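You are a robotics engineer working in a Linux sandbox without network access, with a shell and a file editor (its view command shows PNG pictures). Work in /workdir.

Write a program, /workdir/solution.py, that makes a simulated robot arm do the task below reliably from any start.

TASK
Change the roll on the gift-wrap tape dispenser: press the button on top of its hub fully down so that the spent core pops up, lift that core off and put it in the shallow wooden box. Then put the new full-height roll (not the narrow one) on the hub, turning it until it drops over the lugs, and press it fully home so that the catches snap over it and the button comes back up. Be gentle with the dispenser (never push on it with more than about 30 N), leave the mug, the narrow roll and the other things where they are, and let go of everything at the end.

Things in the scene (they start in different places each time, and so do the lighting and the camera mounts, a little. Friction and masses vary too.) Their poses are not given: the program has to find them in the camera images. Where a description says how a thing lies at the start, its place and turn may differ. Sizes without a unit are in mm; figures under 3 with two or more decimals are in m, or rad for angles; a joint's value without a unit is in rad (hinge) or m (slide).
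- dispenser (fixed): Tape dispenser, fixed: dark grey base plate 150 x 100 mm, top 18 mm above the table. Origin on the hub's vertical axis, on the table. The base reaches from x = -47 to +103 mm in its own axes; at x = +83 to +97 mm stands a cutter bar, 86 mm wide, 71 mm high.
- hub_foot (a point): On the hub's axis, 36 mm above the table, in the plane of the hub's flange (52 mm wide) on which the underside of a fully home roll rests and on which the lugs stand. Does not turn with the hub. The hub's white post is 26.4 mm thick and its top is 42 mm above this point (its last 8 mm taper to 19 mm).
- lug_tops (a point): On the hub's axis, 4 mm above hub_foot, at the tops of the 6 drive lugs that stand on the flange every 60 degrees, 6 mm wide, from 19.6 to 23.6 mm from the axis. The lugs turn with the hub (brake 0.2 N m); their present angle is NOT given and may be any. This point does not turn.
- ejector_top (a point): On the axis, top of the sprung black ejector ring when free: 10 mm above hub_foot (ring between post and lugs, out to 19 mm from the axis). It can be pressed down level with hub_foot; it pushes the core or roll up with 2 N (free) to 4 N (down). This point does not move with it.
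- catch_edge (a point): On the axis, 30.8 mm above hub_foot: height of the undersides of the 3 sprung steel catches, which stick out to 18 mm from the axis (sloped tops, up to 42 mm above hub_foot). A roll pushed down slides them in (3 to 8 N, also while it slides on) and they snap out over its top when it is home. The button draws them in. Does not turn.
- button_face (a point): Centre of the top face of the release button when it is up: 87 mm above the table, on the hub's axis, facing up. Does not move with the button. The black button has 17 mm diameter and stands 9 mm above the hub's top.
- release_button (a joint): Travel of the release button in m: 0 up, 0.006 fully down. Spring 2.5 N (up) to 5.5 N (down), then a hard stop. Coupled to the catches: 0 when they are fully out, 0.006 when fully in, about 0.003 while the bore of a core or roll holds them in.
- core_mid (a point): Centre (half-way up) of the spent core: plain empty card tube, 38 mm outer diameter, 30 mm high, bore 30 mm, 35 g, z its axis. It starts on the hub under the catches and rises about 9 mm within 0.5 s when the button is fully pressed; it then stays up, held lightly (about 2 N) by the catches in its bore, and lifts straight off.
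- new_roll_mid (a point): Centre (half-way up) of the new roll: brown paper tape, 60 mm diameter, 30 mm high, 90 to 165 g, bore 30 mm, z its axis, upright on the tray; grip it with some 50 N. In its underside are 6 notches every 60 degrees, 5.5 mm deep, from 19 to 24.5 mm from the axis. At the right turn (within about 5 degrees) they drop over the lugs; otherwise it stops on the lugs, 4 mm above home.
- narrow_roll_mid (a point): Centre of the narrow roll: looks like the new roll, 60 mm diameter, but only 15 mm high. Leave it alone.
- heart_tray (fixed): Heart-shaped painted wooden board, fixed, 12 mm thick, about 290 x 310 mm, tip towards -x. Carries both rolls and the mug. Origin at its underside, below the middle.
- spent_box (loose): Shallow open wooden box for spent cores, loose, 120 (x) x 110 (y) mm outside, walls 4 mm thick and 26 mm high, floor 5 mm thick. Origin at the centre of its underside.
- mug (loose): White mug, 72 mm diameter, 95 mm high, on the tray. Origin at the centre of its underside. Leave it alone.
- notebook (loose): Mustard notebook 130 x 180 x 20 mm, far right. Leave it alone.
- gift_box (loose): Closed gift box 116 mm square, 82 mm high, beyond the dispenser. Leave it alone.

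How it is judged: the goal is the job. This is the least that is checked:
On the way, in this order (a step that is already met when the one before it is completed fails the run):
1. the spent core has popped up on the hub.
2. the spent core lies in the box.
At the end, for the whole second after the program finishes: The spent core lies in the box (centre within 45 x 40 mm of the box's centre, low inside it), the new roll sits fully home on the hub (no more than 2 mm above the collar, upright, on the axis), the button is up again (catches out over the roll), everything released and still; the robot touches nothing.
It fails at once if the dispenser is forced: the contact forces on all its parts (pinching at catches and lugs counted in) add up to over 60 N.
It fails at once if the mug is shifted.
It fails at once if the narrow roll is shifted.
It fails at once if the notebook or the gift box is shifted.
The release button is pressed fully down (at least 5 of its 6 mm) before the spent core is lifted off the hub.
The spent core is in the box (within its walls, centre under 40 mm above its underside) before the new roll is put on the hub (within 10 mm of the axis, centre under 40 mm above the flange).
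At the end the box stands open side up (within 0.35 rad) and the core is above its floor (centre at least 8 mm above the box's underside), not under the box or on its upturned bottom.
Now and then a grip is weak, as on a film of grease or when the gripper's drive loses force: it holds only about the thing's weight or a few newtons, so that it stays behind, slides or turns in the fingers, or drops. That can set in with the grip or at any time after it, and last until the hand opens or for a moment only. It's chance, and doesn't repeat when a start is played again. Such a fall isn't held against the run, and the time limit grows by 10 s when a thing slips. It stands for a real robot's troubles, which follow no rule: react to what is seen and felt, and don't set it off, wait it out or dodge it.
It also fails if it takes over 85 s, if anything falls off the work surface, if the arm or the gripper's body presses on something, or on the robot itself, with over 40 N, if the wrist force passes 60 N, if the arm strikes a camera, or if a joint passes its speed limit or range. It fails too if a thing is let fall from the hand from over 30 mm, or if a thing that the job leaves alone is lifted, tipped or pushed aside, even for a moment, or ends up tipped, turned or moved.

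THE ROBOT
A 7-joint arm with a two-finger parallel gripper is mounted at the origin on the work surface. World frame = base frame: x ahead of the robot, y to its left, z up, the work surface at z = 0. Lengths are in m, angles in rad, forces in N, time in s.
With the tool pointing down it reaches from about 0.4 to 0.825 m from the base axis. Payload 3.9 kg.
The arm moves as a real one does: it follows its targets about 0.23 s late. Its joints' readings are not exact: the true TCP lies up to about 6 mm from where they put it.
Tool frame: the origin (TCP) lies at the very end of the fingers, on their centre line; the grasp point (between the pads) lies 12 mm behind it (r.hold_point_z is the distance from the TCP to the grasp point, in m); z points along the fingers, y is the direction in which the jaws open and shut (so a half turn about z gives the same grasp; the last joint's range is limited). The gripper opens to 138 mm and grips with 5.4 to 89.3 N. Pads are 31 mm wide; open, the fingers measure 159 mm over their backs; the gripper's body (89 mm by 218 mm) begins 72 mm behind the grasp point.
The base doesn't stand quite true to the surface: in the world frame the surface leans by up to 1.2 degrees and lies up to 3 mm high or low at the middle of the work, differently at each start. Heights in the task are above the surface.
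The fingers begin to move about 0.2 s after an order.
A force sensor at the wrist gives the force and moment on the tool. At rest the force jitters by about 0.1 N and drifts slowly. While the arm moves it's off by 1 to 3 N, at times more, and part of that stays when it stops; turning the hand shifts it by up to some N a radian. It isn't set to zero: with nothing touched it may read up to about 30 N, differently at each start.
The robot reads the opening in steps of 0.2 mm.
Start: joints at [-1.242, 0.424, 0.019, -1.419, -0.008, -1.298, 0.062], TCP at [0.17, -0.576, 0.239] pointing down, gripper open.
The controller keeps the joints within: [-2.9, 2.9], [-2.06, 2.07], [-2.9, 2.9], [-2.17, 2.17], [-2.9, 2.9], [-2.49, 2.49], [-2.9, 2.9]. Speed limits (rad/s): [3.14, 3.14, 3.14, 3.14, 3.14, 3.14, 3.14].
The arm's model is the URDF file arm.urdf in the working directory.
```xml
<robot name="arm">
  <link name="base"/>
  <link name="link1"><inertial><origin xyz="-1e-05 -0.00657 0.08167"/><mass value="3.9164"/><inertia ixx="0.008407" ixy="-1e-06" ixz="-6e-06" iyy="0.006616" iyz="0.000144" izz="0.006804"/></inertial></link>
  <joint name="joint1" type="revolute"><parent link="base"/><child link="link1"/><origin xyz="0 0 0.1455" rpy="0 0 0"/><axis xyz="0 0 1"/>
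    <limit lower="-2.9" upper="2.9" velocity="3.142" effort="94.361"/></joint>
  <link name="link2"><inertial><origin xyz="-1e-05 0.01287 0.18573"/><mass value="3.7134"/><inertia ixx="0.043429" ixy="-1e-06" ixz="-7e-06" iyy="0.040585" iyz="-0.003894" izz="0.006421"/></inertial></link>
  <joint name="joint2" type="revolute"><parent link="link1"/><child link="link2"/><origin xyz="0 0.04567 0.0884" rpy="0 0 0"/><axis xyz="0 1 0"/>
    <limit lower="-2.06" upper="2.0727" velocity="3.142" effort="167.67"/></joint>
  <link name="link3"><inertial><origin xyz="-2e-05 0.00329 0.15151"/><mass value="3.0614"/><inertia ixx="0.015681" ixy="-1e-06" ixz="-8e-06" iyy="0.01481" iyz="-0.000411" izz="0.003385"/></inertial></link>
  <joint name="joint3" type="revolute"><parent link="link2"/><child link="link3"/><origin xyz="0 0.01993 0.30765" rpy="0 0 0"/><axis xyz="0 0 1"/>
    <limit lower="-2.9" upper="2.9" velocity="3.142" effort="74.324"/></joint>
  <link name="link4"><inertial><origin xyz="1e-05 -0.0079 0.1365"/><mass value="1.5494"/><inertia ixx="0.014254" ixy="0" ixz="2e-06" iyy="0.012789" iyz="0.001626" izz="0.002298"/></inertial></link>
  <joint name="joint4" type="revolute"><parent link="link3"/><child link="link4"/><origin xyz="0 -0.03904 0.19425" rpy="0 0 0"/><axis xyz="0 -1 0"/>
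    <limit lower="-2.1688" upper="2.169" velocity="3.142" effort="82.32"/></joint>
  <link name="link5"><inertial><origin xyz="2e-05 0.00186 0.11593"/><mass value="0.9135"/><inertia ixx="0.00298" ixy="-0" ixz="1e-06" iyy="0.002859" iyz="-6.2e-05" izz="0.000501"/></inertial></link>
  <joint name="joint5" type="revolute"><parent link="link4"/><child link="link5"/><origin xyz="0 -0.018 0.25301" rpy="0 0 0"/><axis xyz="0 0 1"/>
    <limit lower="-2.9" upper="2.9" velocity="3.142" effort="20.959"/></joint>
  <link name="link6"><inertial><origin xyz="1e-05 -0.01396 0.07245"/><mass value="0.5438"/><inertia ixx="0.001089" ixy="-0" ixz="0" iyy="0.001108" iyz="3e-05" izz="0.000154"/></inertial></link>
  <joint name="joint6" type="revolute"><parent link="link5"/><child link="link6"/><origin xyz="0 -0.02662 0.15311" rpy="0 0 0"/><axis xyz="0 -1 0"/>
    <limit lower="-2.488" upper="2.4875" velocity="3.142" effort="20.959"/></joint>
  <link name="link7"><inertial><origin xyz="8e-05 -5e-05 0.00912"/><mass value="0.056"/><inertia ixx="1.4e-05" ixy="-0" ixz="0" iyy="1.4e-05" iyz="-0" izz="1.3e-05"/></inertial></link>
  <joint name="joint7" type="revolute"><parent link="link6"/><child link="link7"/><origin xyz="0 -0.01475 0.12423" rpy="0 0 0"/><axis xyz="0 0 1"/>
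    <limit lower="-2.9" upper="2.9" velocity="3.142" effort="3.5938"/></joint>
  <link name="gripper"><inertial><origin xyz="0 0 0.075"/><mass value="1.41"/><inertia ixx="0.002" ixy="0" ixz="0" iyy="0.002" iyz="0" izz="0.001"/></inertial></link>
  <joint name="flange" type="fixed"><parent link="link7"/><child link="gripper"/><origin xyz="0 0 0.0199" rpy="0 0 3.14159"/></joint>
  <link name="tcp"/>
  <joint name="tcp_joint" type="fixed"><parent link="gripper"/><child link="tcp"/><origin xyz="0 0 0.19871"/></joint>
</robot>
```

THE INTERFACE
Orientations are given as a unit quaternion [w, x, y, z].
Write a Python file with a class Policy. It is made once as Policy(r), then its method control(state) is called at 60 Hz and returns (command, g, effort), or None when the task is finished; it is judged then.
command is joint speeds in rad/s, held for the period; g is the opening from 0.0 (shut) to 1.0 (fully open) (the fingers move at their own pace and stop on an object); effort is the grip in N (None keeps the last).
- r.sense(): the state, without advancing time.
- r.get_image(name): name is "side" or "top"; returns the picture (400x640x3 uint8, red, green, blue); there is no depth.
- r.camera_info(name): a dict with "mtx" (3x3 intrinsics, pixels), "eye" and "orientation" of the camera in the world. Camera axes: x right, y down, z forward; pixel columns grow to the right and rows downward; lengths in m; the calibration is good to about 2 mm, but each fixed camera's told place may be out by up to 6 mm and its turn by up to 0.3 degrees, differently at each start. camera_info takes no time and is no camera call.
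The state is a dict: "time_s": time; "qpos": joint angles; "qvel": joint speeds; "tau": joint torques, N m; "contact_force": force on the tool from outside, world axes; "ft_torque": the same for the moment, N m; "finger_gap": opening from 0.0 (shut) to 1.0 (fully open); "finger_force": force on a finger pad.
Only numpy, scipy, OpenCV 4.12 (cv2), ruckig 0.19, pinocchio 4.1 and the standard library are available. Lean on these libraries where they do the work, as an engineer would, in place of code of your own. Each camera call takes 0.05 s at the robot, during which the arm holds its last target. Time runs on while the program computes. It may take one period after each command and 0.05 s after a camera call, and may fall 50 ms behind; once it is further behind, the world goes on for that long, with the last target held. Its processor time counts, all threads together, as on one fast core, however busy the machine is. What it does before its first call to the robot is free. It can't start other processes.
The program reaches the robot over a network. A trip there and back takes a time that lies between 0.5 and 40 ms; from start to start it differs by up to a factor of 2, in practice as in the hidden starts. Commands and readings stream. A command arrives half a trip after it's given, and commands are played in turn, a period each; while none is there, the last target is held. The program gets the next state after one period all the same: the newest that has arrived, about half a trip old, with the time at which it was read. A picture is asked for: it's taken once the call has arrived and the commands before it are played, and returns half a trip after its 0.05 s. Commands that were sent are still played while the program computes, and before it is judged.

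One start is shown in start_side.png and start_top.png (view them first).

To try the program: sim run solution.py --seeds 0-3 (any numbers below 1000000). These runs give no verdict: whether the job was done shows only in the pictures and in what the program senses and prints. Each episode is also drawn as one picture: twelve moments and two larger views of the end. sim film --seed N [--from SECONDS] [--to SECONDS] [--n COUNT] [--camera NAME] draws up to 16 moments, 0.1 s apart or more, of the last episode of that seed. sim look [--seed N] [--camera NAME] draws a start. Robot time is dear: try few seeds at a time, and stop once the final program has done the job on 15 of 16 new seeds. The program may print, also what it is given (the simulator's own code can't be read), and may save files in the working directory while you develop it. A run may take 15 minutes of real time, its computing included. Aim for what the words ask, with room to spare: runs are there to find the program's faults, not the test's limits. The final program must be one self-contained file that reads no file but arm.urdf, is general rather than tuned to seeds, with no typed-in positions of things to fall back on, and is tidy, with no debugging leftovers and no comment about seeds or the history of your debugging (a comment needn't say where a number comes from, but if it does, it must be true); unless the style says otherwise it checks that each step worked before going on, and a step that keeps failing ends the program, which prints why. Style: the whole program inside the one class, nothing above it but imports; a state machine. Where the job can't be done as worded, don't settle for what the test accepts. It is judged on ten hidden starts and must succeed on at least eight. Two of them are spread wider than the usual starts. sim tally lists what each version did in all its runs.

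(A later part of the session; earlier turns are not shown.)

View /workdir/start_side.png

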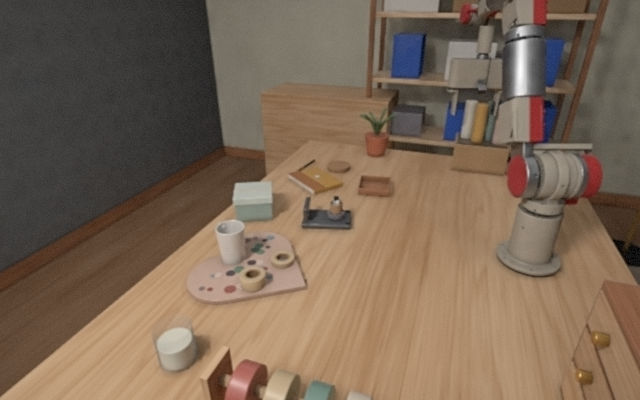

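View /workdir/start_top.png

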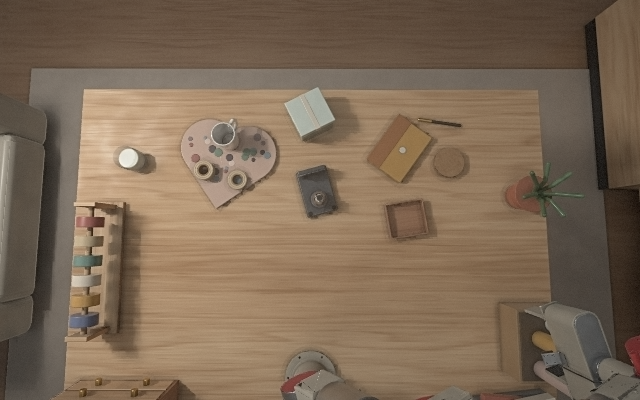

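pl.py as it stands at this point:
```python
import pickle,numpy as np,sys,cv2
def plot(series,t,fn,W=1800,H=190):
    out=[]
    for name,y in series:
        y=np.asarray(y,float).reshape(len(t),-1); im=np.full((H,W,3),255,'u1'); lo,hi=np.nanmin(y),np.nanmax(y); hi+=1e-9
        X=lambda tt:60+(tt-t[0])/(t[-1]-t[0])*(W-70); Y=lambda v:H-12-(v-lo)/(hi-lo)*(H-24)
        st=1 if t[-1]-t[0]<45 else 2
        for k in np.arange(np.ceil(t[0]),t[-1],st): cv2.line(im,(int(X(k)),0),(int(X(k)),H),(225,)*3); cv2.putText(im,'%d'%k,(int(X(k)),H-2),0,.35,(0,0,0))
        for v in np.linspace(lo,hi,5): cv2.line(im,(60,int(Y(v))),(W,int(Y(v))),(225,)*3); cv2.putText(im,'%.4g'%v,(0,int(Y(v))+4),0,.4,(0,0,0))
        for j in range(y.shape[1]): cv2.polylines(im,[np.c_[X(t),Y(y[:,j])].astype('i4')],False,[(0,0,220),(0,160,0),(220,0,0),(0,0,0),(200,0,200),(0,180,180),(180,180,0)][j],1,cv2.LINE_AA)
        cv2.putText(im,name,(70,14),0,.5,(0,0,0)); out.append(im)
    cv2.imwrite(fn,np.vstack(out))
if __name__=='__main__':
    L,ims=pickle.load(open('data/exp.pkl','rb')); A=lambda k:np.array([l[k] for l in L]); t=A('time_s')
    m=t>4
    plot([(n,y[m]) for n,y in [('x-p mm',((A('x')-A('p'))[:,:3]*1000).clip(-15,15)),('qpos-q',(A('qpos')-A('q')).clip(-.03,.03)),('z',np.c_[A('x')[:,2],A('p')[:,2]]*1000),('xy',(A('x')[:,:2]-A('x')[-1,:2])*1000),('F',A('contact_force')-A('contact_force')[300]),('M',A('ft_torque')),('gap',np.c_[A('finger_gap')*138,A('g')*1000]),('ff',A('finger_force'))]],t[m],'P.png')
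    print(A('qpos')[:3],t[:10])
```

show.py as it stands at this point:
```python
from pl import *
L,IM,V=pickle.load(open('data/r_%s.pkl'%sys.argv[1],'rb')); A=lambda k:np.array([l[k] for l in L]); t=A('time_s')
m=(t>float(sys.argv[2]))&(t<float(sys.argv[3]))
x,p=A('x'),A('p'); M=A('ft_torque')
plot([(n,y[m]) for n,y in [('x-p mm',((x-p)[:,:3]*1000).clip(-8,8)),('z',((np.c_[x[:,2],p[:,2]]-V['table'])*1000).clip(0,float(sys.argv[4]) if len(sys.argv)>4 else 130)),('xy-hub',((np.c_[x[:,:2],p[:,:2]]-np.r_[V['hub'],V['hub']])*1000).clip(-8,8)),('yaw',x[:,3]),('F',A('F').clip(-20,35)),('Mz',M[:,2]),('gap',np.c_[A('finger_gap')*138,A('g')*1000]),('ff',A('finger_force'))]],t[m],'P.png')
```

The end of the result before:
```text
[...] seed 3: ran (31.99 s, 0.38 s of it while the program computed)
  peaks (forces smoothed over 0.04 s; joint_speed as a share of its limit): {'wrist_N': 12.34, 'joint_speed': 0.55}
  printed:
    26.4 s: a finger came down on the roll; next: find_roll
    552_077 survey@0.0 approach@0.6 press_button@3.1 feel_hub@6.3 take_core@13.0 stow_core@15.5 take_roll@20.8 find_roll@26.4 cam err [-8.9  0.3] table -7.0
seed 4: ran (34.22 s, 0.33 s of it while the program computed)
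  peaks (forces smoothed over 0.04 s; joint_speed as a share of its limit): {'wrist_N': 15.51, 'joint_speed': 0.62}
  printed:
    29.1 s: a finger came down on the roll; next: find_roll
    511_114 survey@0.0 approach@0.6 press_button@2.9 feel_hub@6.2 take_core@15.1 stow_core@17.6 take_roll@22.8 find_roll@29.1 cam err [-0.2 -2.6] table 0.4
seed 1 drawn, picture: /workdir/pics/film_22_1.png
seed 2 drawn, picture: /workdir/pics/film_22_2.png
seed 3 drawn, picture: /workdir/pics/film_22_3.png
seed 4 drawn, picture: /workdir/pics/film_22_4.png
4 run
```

```bash
cd /workdir; cat > p4.py <<'E'
from pl import *
np.set_printoptions(precision=1,suppress=True,linewidth=150)
for k,a,b in (('446_093',24.2,27),('552_077',24.2,26.8),('511_114',26.5,29.5)):
    L,IM,V=pickle.load(open('data/r_%s.pkl'%k,'rb')); print(k,V['roll'],V['mug'])
    for l in [l for l in L if a<l['time_s']<b][::5]: print('%.2f'%l['time_s'],(l['x']-l['p'])[:3]*1000,'z %.1f gap %.1f ff %.1f yaw %.2f'%(l['x'][2]*1000,l['finger_gap']*138,l['finger_force'],l['x'][3]),l['F'])
E
python3 p4.py; python3 show.py 511_114 5 31
```

View /workdir/P.png

```text
446_093 [0.6 0.2] [0.7 0.3]
24.21 [ 0.  -0.1  1.7] z 41.2 gap 34.0 ff 0.0 yaw 2.00 [-0.2 -0.1  0.5]
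24.29 [ 0.  -0.   1.7] z 39.5 gap 34.0 ff 0.0 yaw 2.00 [ 0.  -0.1  0.4]
24.38 [ 0.  -0.   1.7] z 37.8 gap 34.0 ff 0.0 yaw 2.00 [-0.  -0.3  0. ]
24.58 [-0.1 -0.2  1.1] z 36.2 gap 34.0 ff 6.1 yaw 2.00 [-1.  -0.1  5. ]
24.67 [-0.1 -0.2 -0.4] z 36.2 gap 34.0 ff 6.5 yaw 2.00 [-3.3 -0.1 13.1]
24.75 [-0.1 -0.2 -3.7] z 36.2 gap 34.0 ff 6.0 yaw 2.00 [-2.6  0.2 12.3]
24.83 [-0.3 -0.3 -6. ] z 36.3 gap 34.0 ff 5.0 yaw 2.00 [ 0.3  1.  10. ]
24.92 [-0.3 -0.3 -6.3] z 36.3 gap 34.0 ff 4.5 yaw 2.00 [0.4 0.8 8.8]
25.00 [-0.3 -0.3 -6.3] z 36.3 gap 34.0 ff 4.4 yaw 2.00 [0.5 0.8 8.8]
25.08 [-0.3 -0.3 -6.3] z 36.3 gap 34.0 ff 4.4 yaw 2.00 [0.5 0.8 8.8]
25.17 [ 1.2  0.3 -6.1] z 36.4 gap 38.5 ff 2.6 yaw 2.00 [1.6 1.3 8. ]
25.25 [ 0.3 -0.2 -6.4] z 36.1 gap 57.0 ff 2.6 yaw 2.00 [1.5 0.8 6.7]
25.33 [-1.3 -0.7 -7.5] z 35.1 gap 77.2 ff 0.1 yaw 2.00 [0.5 0.1 0.3]
25.42 [-3.8 -1.8 -7. ] z 35.6 gap 82.9 ff 0.0 yaw 2.00 [-0.3  0.1  0.3]
25.50 [-4.  -1.8 -6.4] z 36.1 gap 83.9 ff 0.0 yaw 2.00 [-0.3 -0.4 -0.6]
25.58 [-3.6 -1.6 -5. ] z 37.6 gap 83.9 ff 0.0 yaw 2.00 [-0.   0.1 -0.2]
25.67 [-2.9 -1.4 -3.6] z 39.0 gap 84.1 ff 0.0 yaw 2.00 [-0.2 -0.4 -0.4]
25.75 [-1.7 -0.9 -2. ] z 40.5 gap 84.1 ff 0.0 yaw 2.00 [ 0.2 -0.  -0.2]
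25.83 [-1.  -0.7 -1.1] z 41.4 gap 84.1 ff 0.0 yaw 2.00 [-0.1 -0.1  0. ]
25.92 [-0.7 -0.5 -0.7] z 41.8 gap 84.1 ff 0.0 yaw 2.00 [-0.1  0.2 -0.2]
26.00 [-0.4 -0.5  0.8] z 42.1 gap 84.1 ff 0.0 yaw 2.00 [ 0.  -0.3 -0. ]
26.08 [-0.5 -0.4  2.9] z 42.1 gap 84.1 ff 0.0 yaw 2.00 [ 0.2 -0.3  0. ]
26.17 [ 0.6 -0.1  5. ] z 42.1 gap 84.1 ff 0.0 yaw 2.00 [-0.4 -0.5 -0.4]
26.25 [2.1 0.6 7.1] z 42.1 gap 84.1 ff 0.0 yaw 2.00 [ 0.3 -0.2 -0.2]
26.33 [3.6 1.1 8.9] z 41.9 gap 84.1 ff 0.0 yaw 2.00 [ 0.2 -0.5  0.5]
26.42 [4.1 1.6 8.6] z 39.4 gap 84.1 ff 0.0 yaw 2.00 [-0.4 -0.5  0. ]
26.50 [3.6 1.6 6.9] z 36.6 gap 84.1 ff 4.6 yaw 2.00 [-0.  0.  4.]
26.58 [3.2 1.3 4.9] z 36.1 gap 84.1 ff 7.0 yaw 2.00 [-1.6 -0.5 13.9]
26.67 [ 3.1  1.3 -1.5] z 36.1 gap 84.1 ff 5.6 yaw 2.00 [-0.8 -0.4 12.9]
26.75 [  0.2   0.4 -14.4] z 36.7 gap 84.1 ff 0.0 yaw 2.00 [ 0.5 -0.2  0.4]
26.83 [ -5.7  -2.  -21.1] z 48.1 gap 84.1 ff 0.0 yaw 2.00 [-2.3 -0.7 -2.1]
26.92 [ -2.8  -1.6 -21.2] z 67.5 gap 84.1 ff 0.0 yaw 2.00 [-0.4  0.1  0.7]
552_077 [0.6 0.3] [0.6 0.2]
24.21 [-0.  -0.9  1.6] z 46.0 gap 34.0 ff 0.0 yaw -0.35 [ 0.1  0.1 -0. ]
24.29 [ 0.  -0.9  1.6] z 44.3 gap 34.0 ff 0.0 yaw -0.35 [-0.1  0.2 -0. ]
24.38 [-0.1 -0.9  1.6] z 42.6 gap 34.0 ff 0.0 yaw -0.35 [ 0.3 -0.4 -0.2]
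24.46 [-0.4 -0.1  1.6] z 40.9 gap 34.0 ff 0.0 yaw -0.35 [-0.1 -0.1  0.2]
24.54 [-0.5  0.   1.6] z 39.2 gap 34.0 ff 0.0 yaw -0.35 [ 0.1 -0.2  0.2]
24.62 [-0.5  0.   1.2] z 37.6 gap 34.0 ff 1.3 yaw -0.35 [ 0.1 -0.2  0.8]
24.82 [-0.3 -0.  -0. ] z 37.3 gap 34.0 ff 5.5 yaw -0.34 [-1.2 -0.4 11.2]
24.91 [-0.3 -0.  -3.1] z 37.3 gap 34.0 ff 5.5 yaw -0.34 [-1.  -0.3 10.9]
24.99 [-0.4 -0.1 -5.7] z 37.4 gap 34.0 ff 4.2 yaw -0.34 [-0.3  0.1  9.8]
25.07 [-0.5 -0.1 -6.1] z 37.5 gap 34.0 ff 3.1 yaw -0.35 [1.9 1.6 6.2]
25.16 [-0.6 -0.1 -6.1] z 37.5 gap 34.0 ff 3.0 yaw -0.35 [1.8 1.7 6. ]
25.24 [-0.8 -0.2 -6.1] z 37.5 gap 34.0 ff 3.2 yaw -0.35 [1.7 1.5 6.2]
25.32 [-1.1 -0.9 -6.1] z 37.5 gap 36.0 ff 4.1 yaw -0.35 [1.8 0.9 7.1]
25.41 [-3.  -7.4 -5.5] z 38.1 gap 52.9 ff 6.4 yaw -0.35 [-1.4 -3.9 12.3]
25.49 [ -1.8 -10.4  -5.1] z 38.5 gap 74.3 ff 4.8 yaw -0.35 [-1.4 -3.2 11. ]
25.57 [ -1.2 -10.8  -5. ] z 38.6 gap 82.3 ff 5.5 yaw -0.35 [-1.4 -3.5 10.8]
25.66 [ -1.5 -11.   -4.9] z 38.7 gap 83.7 ff 5.8 yaw -0.36 [-2.  -3.7 11.6]
25.74 [ -1.2 -11.   -4.9] z 38.7 gap 83.9 ff 5.5 yaw -0.35 [-1.8 -3.7 11. ]
25.82 [ -1.2 -11.1  -4.9] z 38.7 gap 83.9 ff 5.4 yaw -0.35 [-1.7 -3.5 11.1]
25.91 [ -1.2 -11.   -4.9] z 38.7 gap 83.9 ff 5.4 yaw -0.35 [-1.6 -3.5 11. ]
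25.99 [ -1.2 -11.   -4.9] z 38.7 gap 83.9 ff 5.4 yaw -0.35 [-1.7 -3.7 10.7]
26.07 [ -1.2 -11.1  -4.9] z 38.7 gap 83.9 ff 5.4 yaw -0.35 [-1.7 -3.7 10.8]
26.16 [ -1.2 -11.1  -4.9] z 38.7 gap 83.9 ff 5.4 yaw -0.35 [-1.6 -3.6 10.8]
26.24 [ -1.2 -11.   -4.9] z 38.7 gap 83.9 ff 5.4 yaw -0.35 [-1.6 -3.6 10.8]
26.32 [ -1.3 -11.1  -4.9] z 38.7 gap 83.9 ff 5.4 yaw -0.35 [-1.7 -3.6 10.9]
26.41 [ -1.2 -11.1  -4.5] z 38.7 gap 83.9 ff 5.4 yaw -0.35 [0.  0.  0.1]
26.49 [ -1.3 -11.   -5.5] z 38.7 gap 83.9 ff 5.4 yaw -0.35 [ 0.  -0.   0.1]
26.57 [ -1.9 -11.1 -10.4] z 38.9 gap 83.9 ff 1.0 yaw -0.36 [ 1.8  1.  -6.2]
26.66 [ -5.6  -6.5 -18.8] z 42.2 gap 84.1 ff 0.0 yaw -0.35 [  2.2   1.7 -14.1]
26.74 [ -7.5   1.7 -19.4] z 57.5 gap 84.1 ff 0.0 yaw -0.34 [  1.8   3.1 -11.9]
511_114 [0.6 0.1] [0.7 0.2]
26.52 [-0.6  4.7  1.7] z 44.8 gap 34.0 ff 0.0 yaw -0.20 [-0.6  0.  -0. ]
26.60 [-0.6  4.7  1.7] z 43.1 gap 34.0 ff 0.0 yaw -0.20 [ 0.  -0.   0.1]
26.68 [-0.6  4.8  1.7] z 41.5 gap 34.0 ff 0.0 yaw -0.20 [ 0.1  0.2 -0. ]
26.89 [-0.5  4.6  1.2] z 40.0 gap 34.0 ff 7.1 yaw -0.20 [-1.3  0.3  5.8]
26.98 [-0.5  4.6 -0.3] z 40.0 gap 34.0 ff 7.6 yaw -0.20 [-4.   0.3 15.1]
27.06 [-0.6  4.6 -3.5] z 40.0 gap 34.0 ff 6.8 yaw -0.20 [-3.3  0.3 14.3]
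27.14 [-0.7  4.6 -5.8] z 40.1 gap 34.0 ff 4.0 yaw -0.20 [0.2 0.7 9.6]
27.23 [-0.6  4.6 -6.1] z 40.1 gap 34.0 ff 3.5 yaw -0.20 [0.4 0.5 7.3]
27.31 [-0.7  4.6 -6.1] z 40.1 gap 34.0 ff 3.5 yaw -0.20 [0.5 0.5 7.3]
27.39 [-0.6  4.6 -6.1] z 40.1 gap 34.0 ff 3.5 yaw -0.20 [0.4 0.4 7.3]
27.48 [-0.5  5.3 -6.1] z 40.1 gap 38.5 ff 3.1 yaw -0.20 [0.2 1.7 7.1]
27.56 [-0.7  5.7 -6.4] z 39.7 gap 57.0 ff 1.7 yaw -0.19 [0.9 2.5 4.7]
27.64 [-3.3  4.  -7. ] z 39.1 gap 77.2 ff 0.0 yaw -0.20 [-0.4 -0.4 -0.5]
27.73 [-5.4  2.7 -6.3] z 39.9 gap 82.9 ff 0.0 yaw -0.20 [-0.5 -0.5 -0.3]
27.81 [-4.   2.4 -4.9] z 41.3 gap 83.9 ff 0.0 yaw -0.20 [ 0.1 -0.1 -0.2]
27.89 [-3.6  2.2 -3.6] z 42.5 gap 83.9 ff 0.0 yaw -0.20 [-0. -0. -0.]
27.98 [-2.8  2.4 -2.2] z 44.0 gap 84.1 ff 0.0 yaw -0.20 [-0.4 -0.  -0.1]
28.06 [-1.9  2.5 -1.2] z 45.0 gap 84.1 ff 0.0 yaw -0.20 [-0.2  0.  -0.2]
28.14 [-1.4  2.7 -0.7] z 45.5 gap 84.1 ff 0.0 yaw -0.20 [-0.   0.  -0.3]
28.23 [-1.2  2.9 -0.5] z 45.7 gap 84.1 ff 0.0 yaw -0.21 [-0.2 -0.1 -0.3]
28.31 [-1.   3.  -0.3] z 45.9 gap 84.1 ff 0.0 yaw -0.21 [ 0.1 -0.2 -0.2]
28.39 [-0.9  3.  -0.3] z 45.9 gap 84.1 ff 0.0 yaw -0.21 [-0.  -0.3 -0.3]
28.48 [-0.9  3.1 -0.2] z 46.0 gap 84.1 ff 0.0 yaw -0.21 [-0.  -0.2 -0.2]
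28.56 [-0.8  3.1  1.1] z 46.0 gap 84.1 ff 0.0 yaw -0.21 [-0. -0. -0.]
28.64 [-0.9  3.1  3.1] z 46.0 gap 84.1 ff 0.0 yaw -0.21 [-0.2 -0.1  0.1]
28.73 [0.4 3.4 5.2] z 46.0 gap 84.1 ff 0.0 yaw -0.21 [-0.3 -0.3  0.3]
28.81 [2.1 3.8 7.3] z 46.0 gap 84.1 ff 0.0 yaw -0.21 [ 0.1  0.2 -0.1]
28.89 [3.6 4.5 8.5] z 45.1 gap 84.1 ff 0.0 yaw -0.21 [0.1 0.3 0.8]
28.98 [4.1 5.2 7.8] z 42.3 gap 84.1 ff 0.0 yaw -0.21 [-0.4  0.4  0.4]
29.06 [3.2 5.4 5.9] z 38.7 gap 84.1 ff 2.0 yaw -0.20 [0.1 0.6 1.3]
29.14 [2.4 5.1 1.8] z 35.6 gap 84.1 ff 0.0 yaw -0.20 [0.6 0.7 0.3]
29.23 [ 0.3  4.5 -3.9] z 35.1 gap 84.1 ff 0.0 yaw -0.21 [-0.9 -0.1 -0.8]
29.31 [ -1.6   4.3 -14.8] z 36.3 gap 84.1 ff 0.0 yaw -0.21 [ 1.7  0.1 -1.8]
29.39 [ -8.7   2.4 -20.6] z 47.9 gap 84.1 ff 0.0 yaw -0.21 [-2.2 -0.3 -1.7]
29.48 [ -4.8   2.9 -21. ] z 66.9 gap 84.1 ff 0.0 yaw -0.21 [0.5 0.3 0.3]
```

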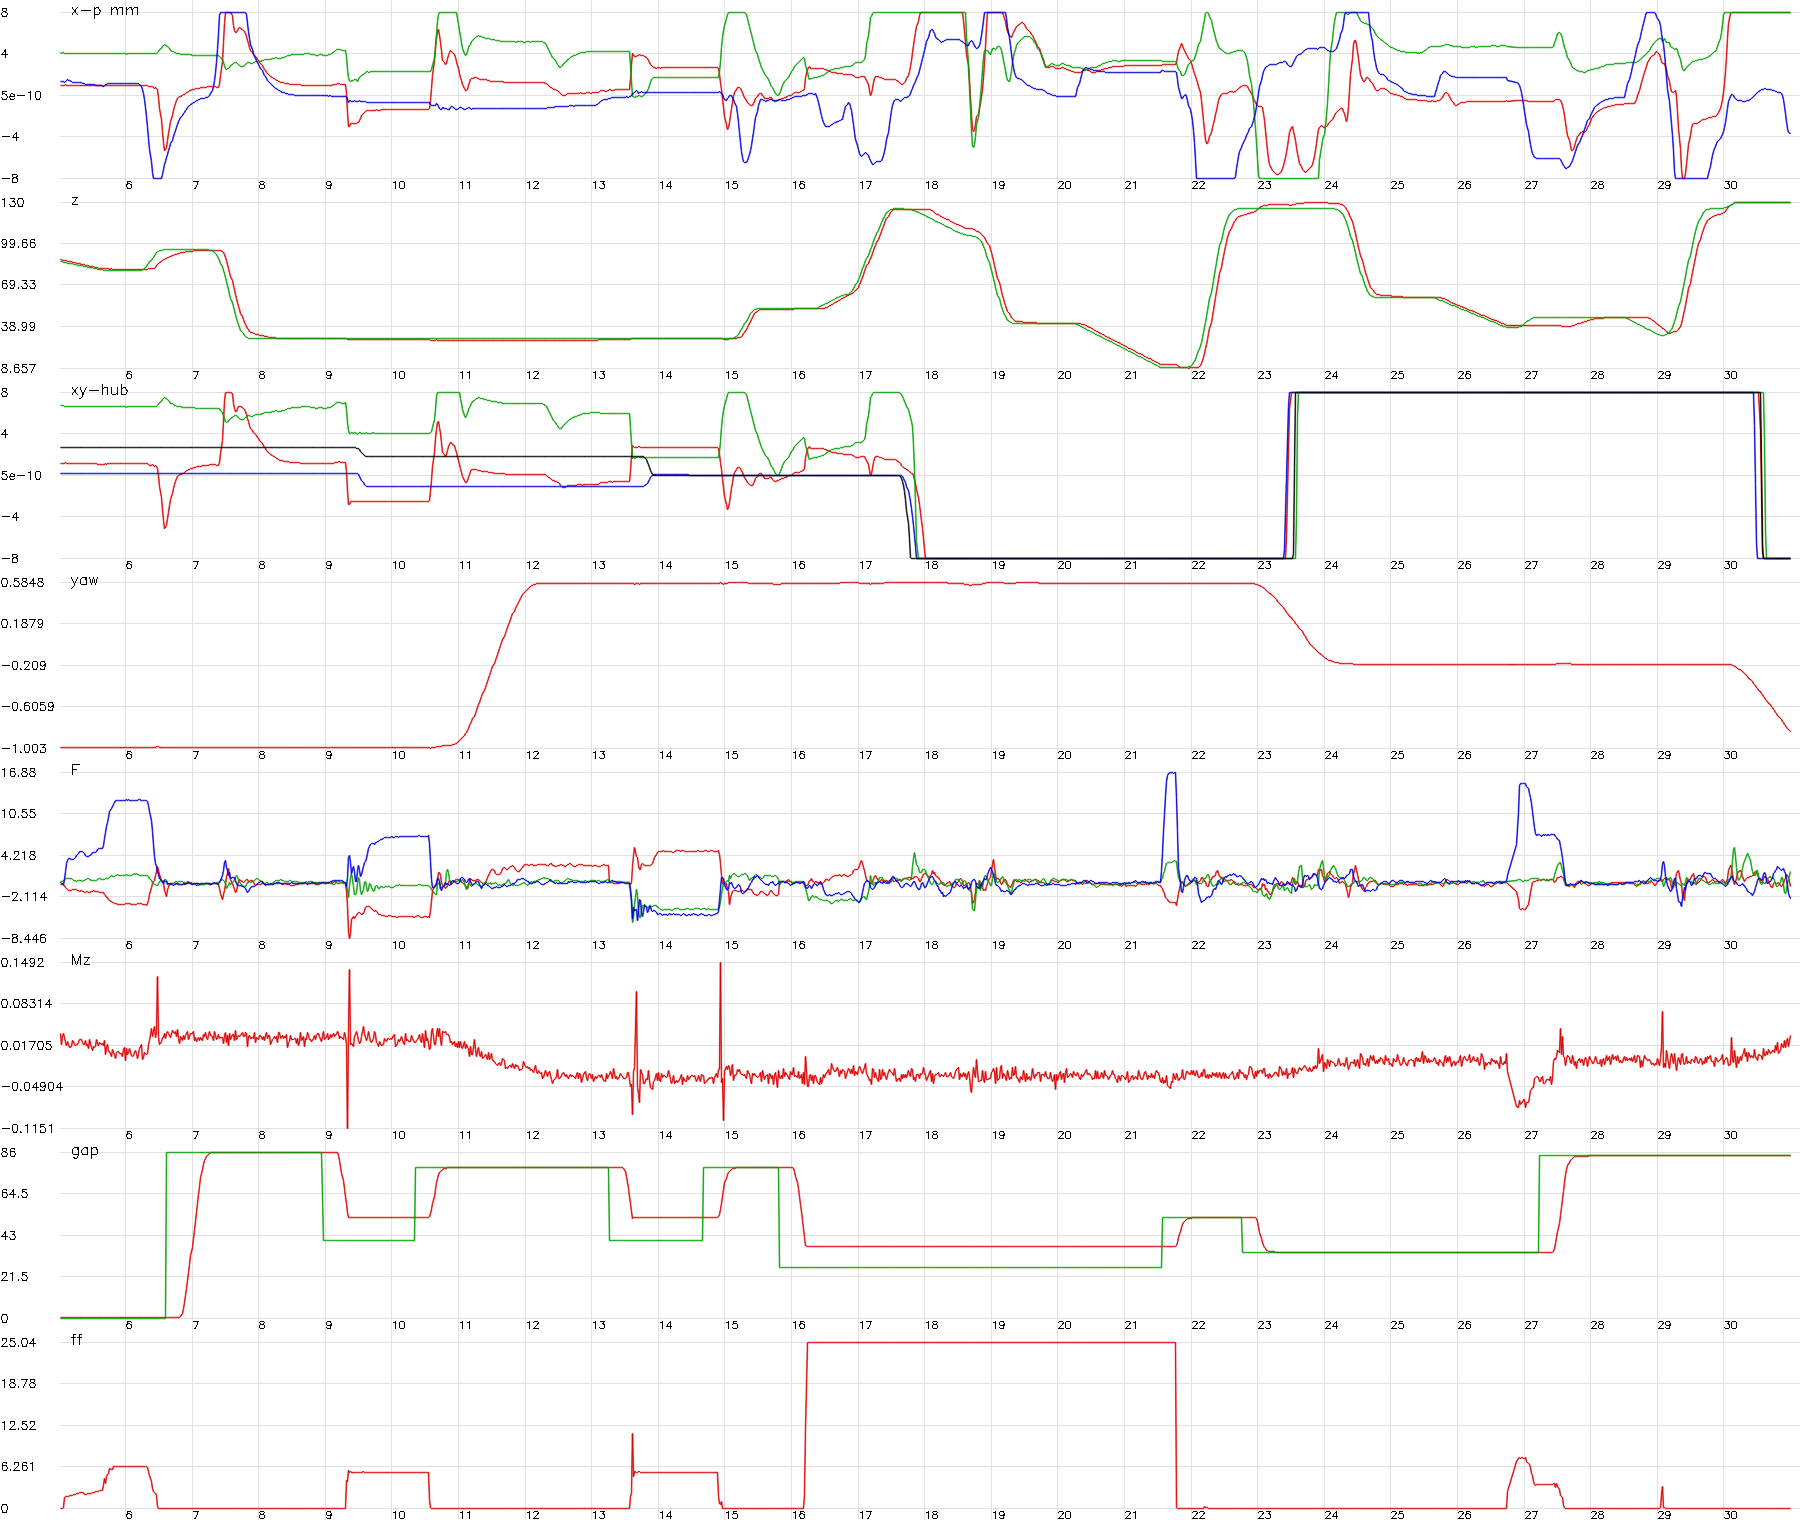

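```bash
cd /workdir; cat > p5.py <<'E'
from pl import *
import glob
np.set_printoptions(precision=1,suppress=True,linewidth=150)
nom=np.array([-1.242, 0.424, 0.019, -1.419, -0.008, -1.298, 0.062])
for f in glob.glob('data/r_*.pkl'):
    L,IM,V=pickle.load(open(f,'rb')); A=lambda k:np.array([l[k] for l in L]); q=A('q'); qp=A('qpos')
    i=[l['tag'] for l in L].index('press_button')
    jump=qp[i]-q[i-1]
    print(f,'nom-read0',(nom-qp[0])*1000,' true offset',(np.median((qp-q)[i+5:],axis=0)+jump)*1000, 'sync err',np.median((qp-q)[i+5:],axis=0)*1000)
E
python3 p5.py
```

```text
data/r_536_087.pkl nom-read0 [-3.2 -9.3 -6.9  8.8 -4.5 -1.6  0.7]  true offset [-3.6 -9.4 -6.4  9.1 -4.8 -2.5  0.3] sync err [ 0.  -0.5 -0.   0.4  0.1 -0.3 -0.1]
data/r_495_042.pkl nom-read0 [-4.3 -9.7 -7.1  1.5 -2.9 -2.   2.9]  true offset [ -4.7 -10.5  -6.7   4.5  -3.3  -6.2   2.5] sync err [ 0.2 -0.8 -0.4  2.7 -0.2 -3.1 -0.8]
data/r_552_077.pkl nom-read0 [-4.5 -0.4 -7.4  9.  -4.7 -3.6  0.7]  true offset [-4.8 -0.4 -7.1  8.7 -5.  -3.5  0.2] sync err [ 0.1 -0.1 -0.3 -0.1  0.1 -0.7 -0.3]
data/r_511_114.pkl nom-read0 [ 4.9 -9.4 -7.   8.5 -2.4 -4.  -3.6]  true offset [ 4.6 -9.2 -6.7  7.8 -2.8 -4.5 -4. ] sync err [ 7.3 -0.1  0.2 -0.5  0.2  0.1  0. ]
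data/r_446_093.pkl nom-read0 [ 4.4 -9.4 -6.9  8.5 -2.5 -3.9 -2.1]  true offset [ 4.  -9.7 -6.5  8.3 -2.9 -3.9 -2.4] sync err [ 0.1 -0.5 -0.  -0.1  0.   0.4  0.1]
```

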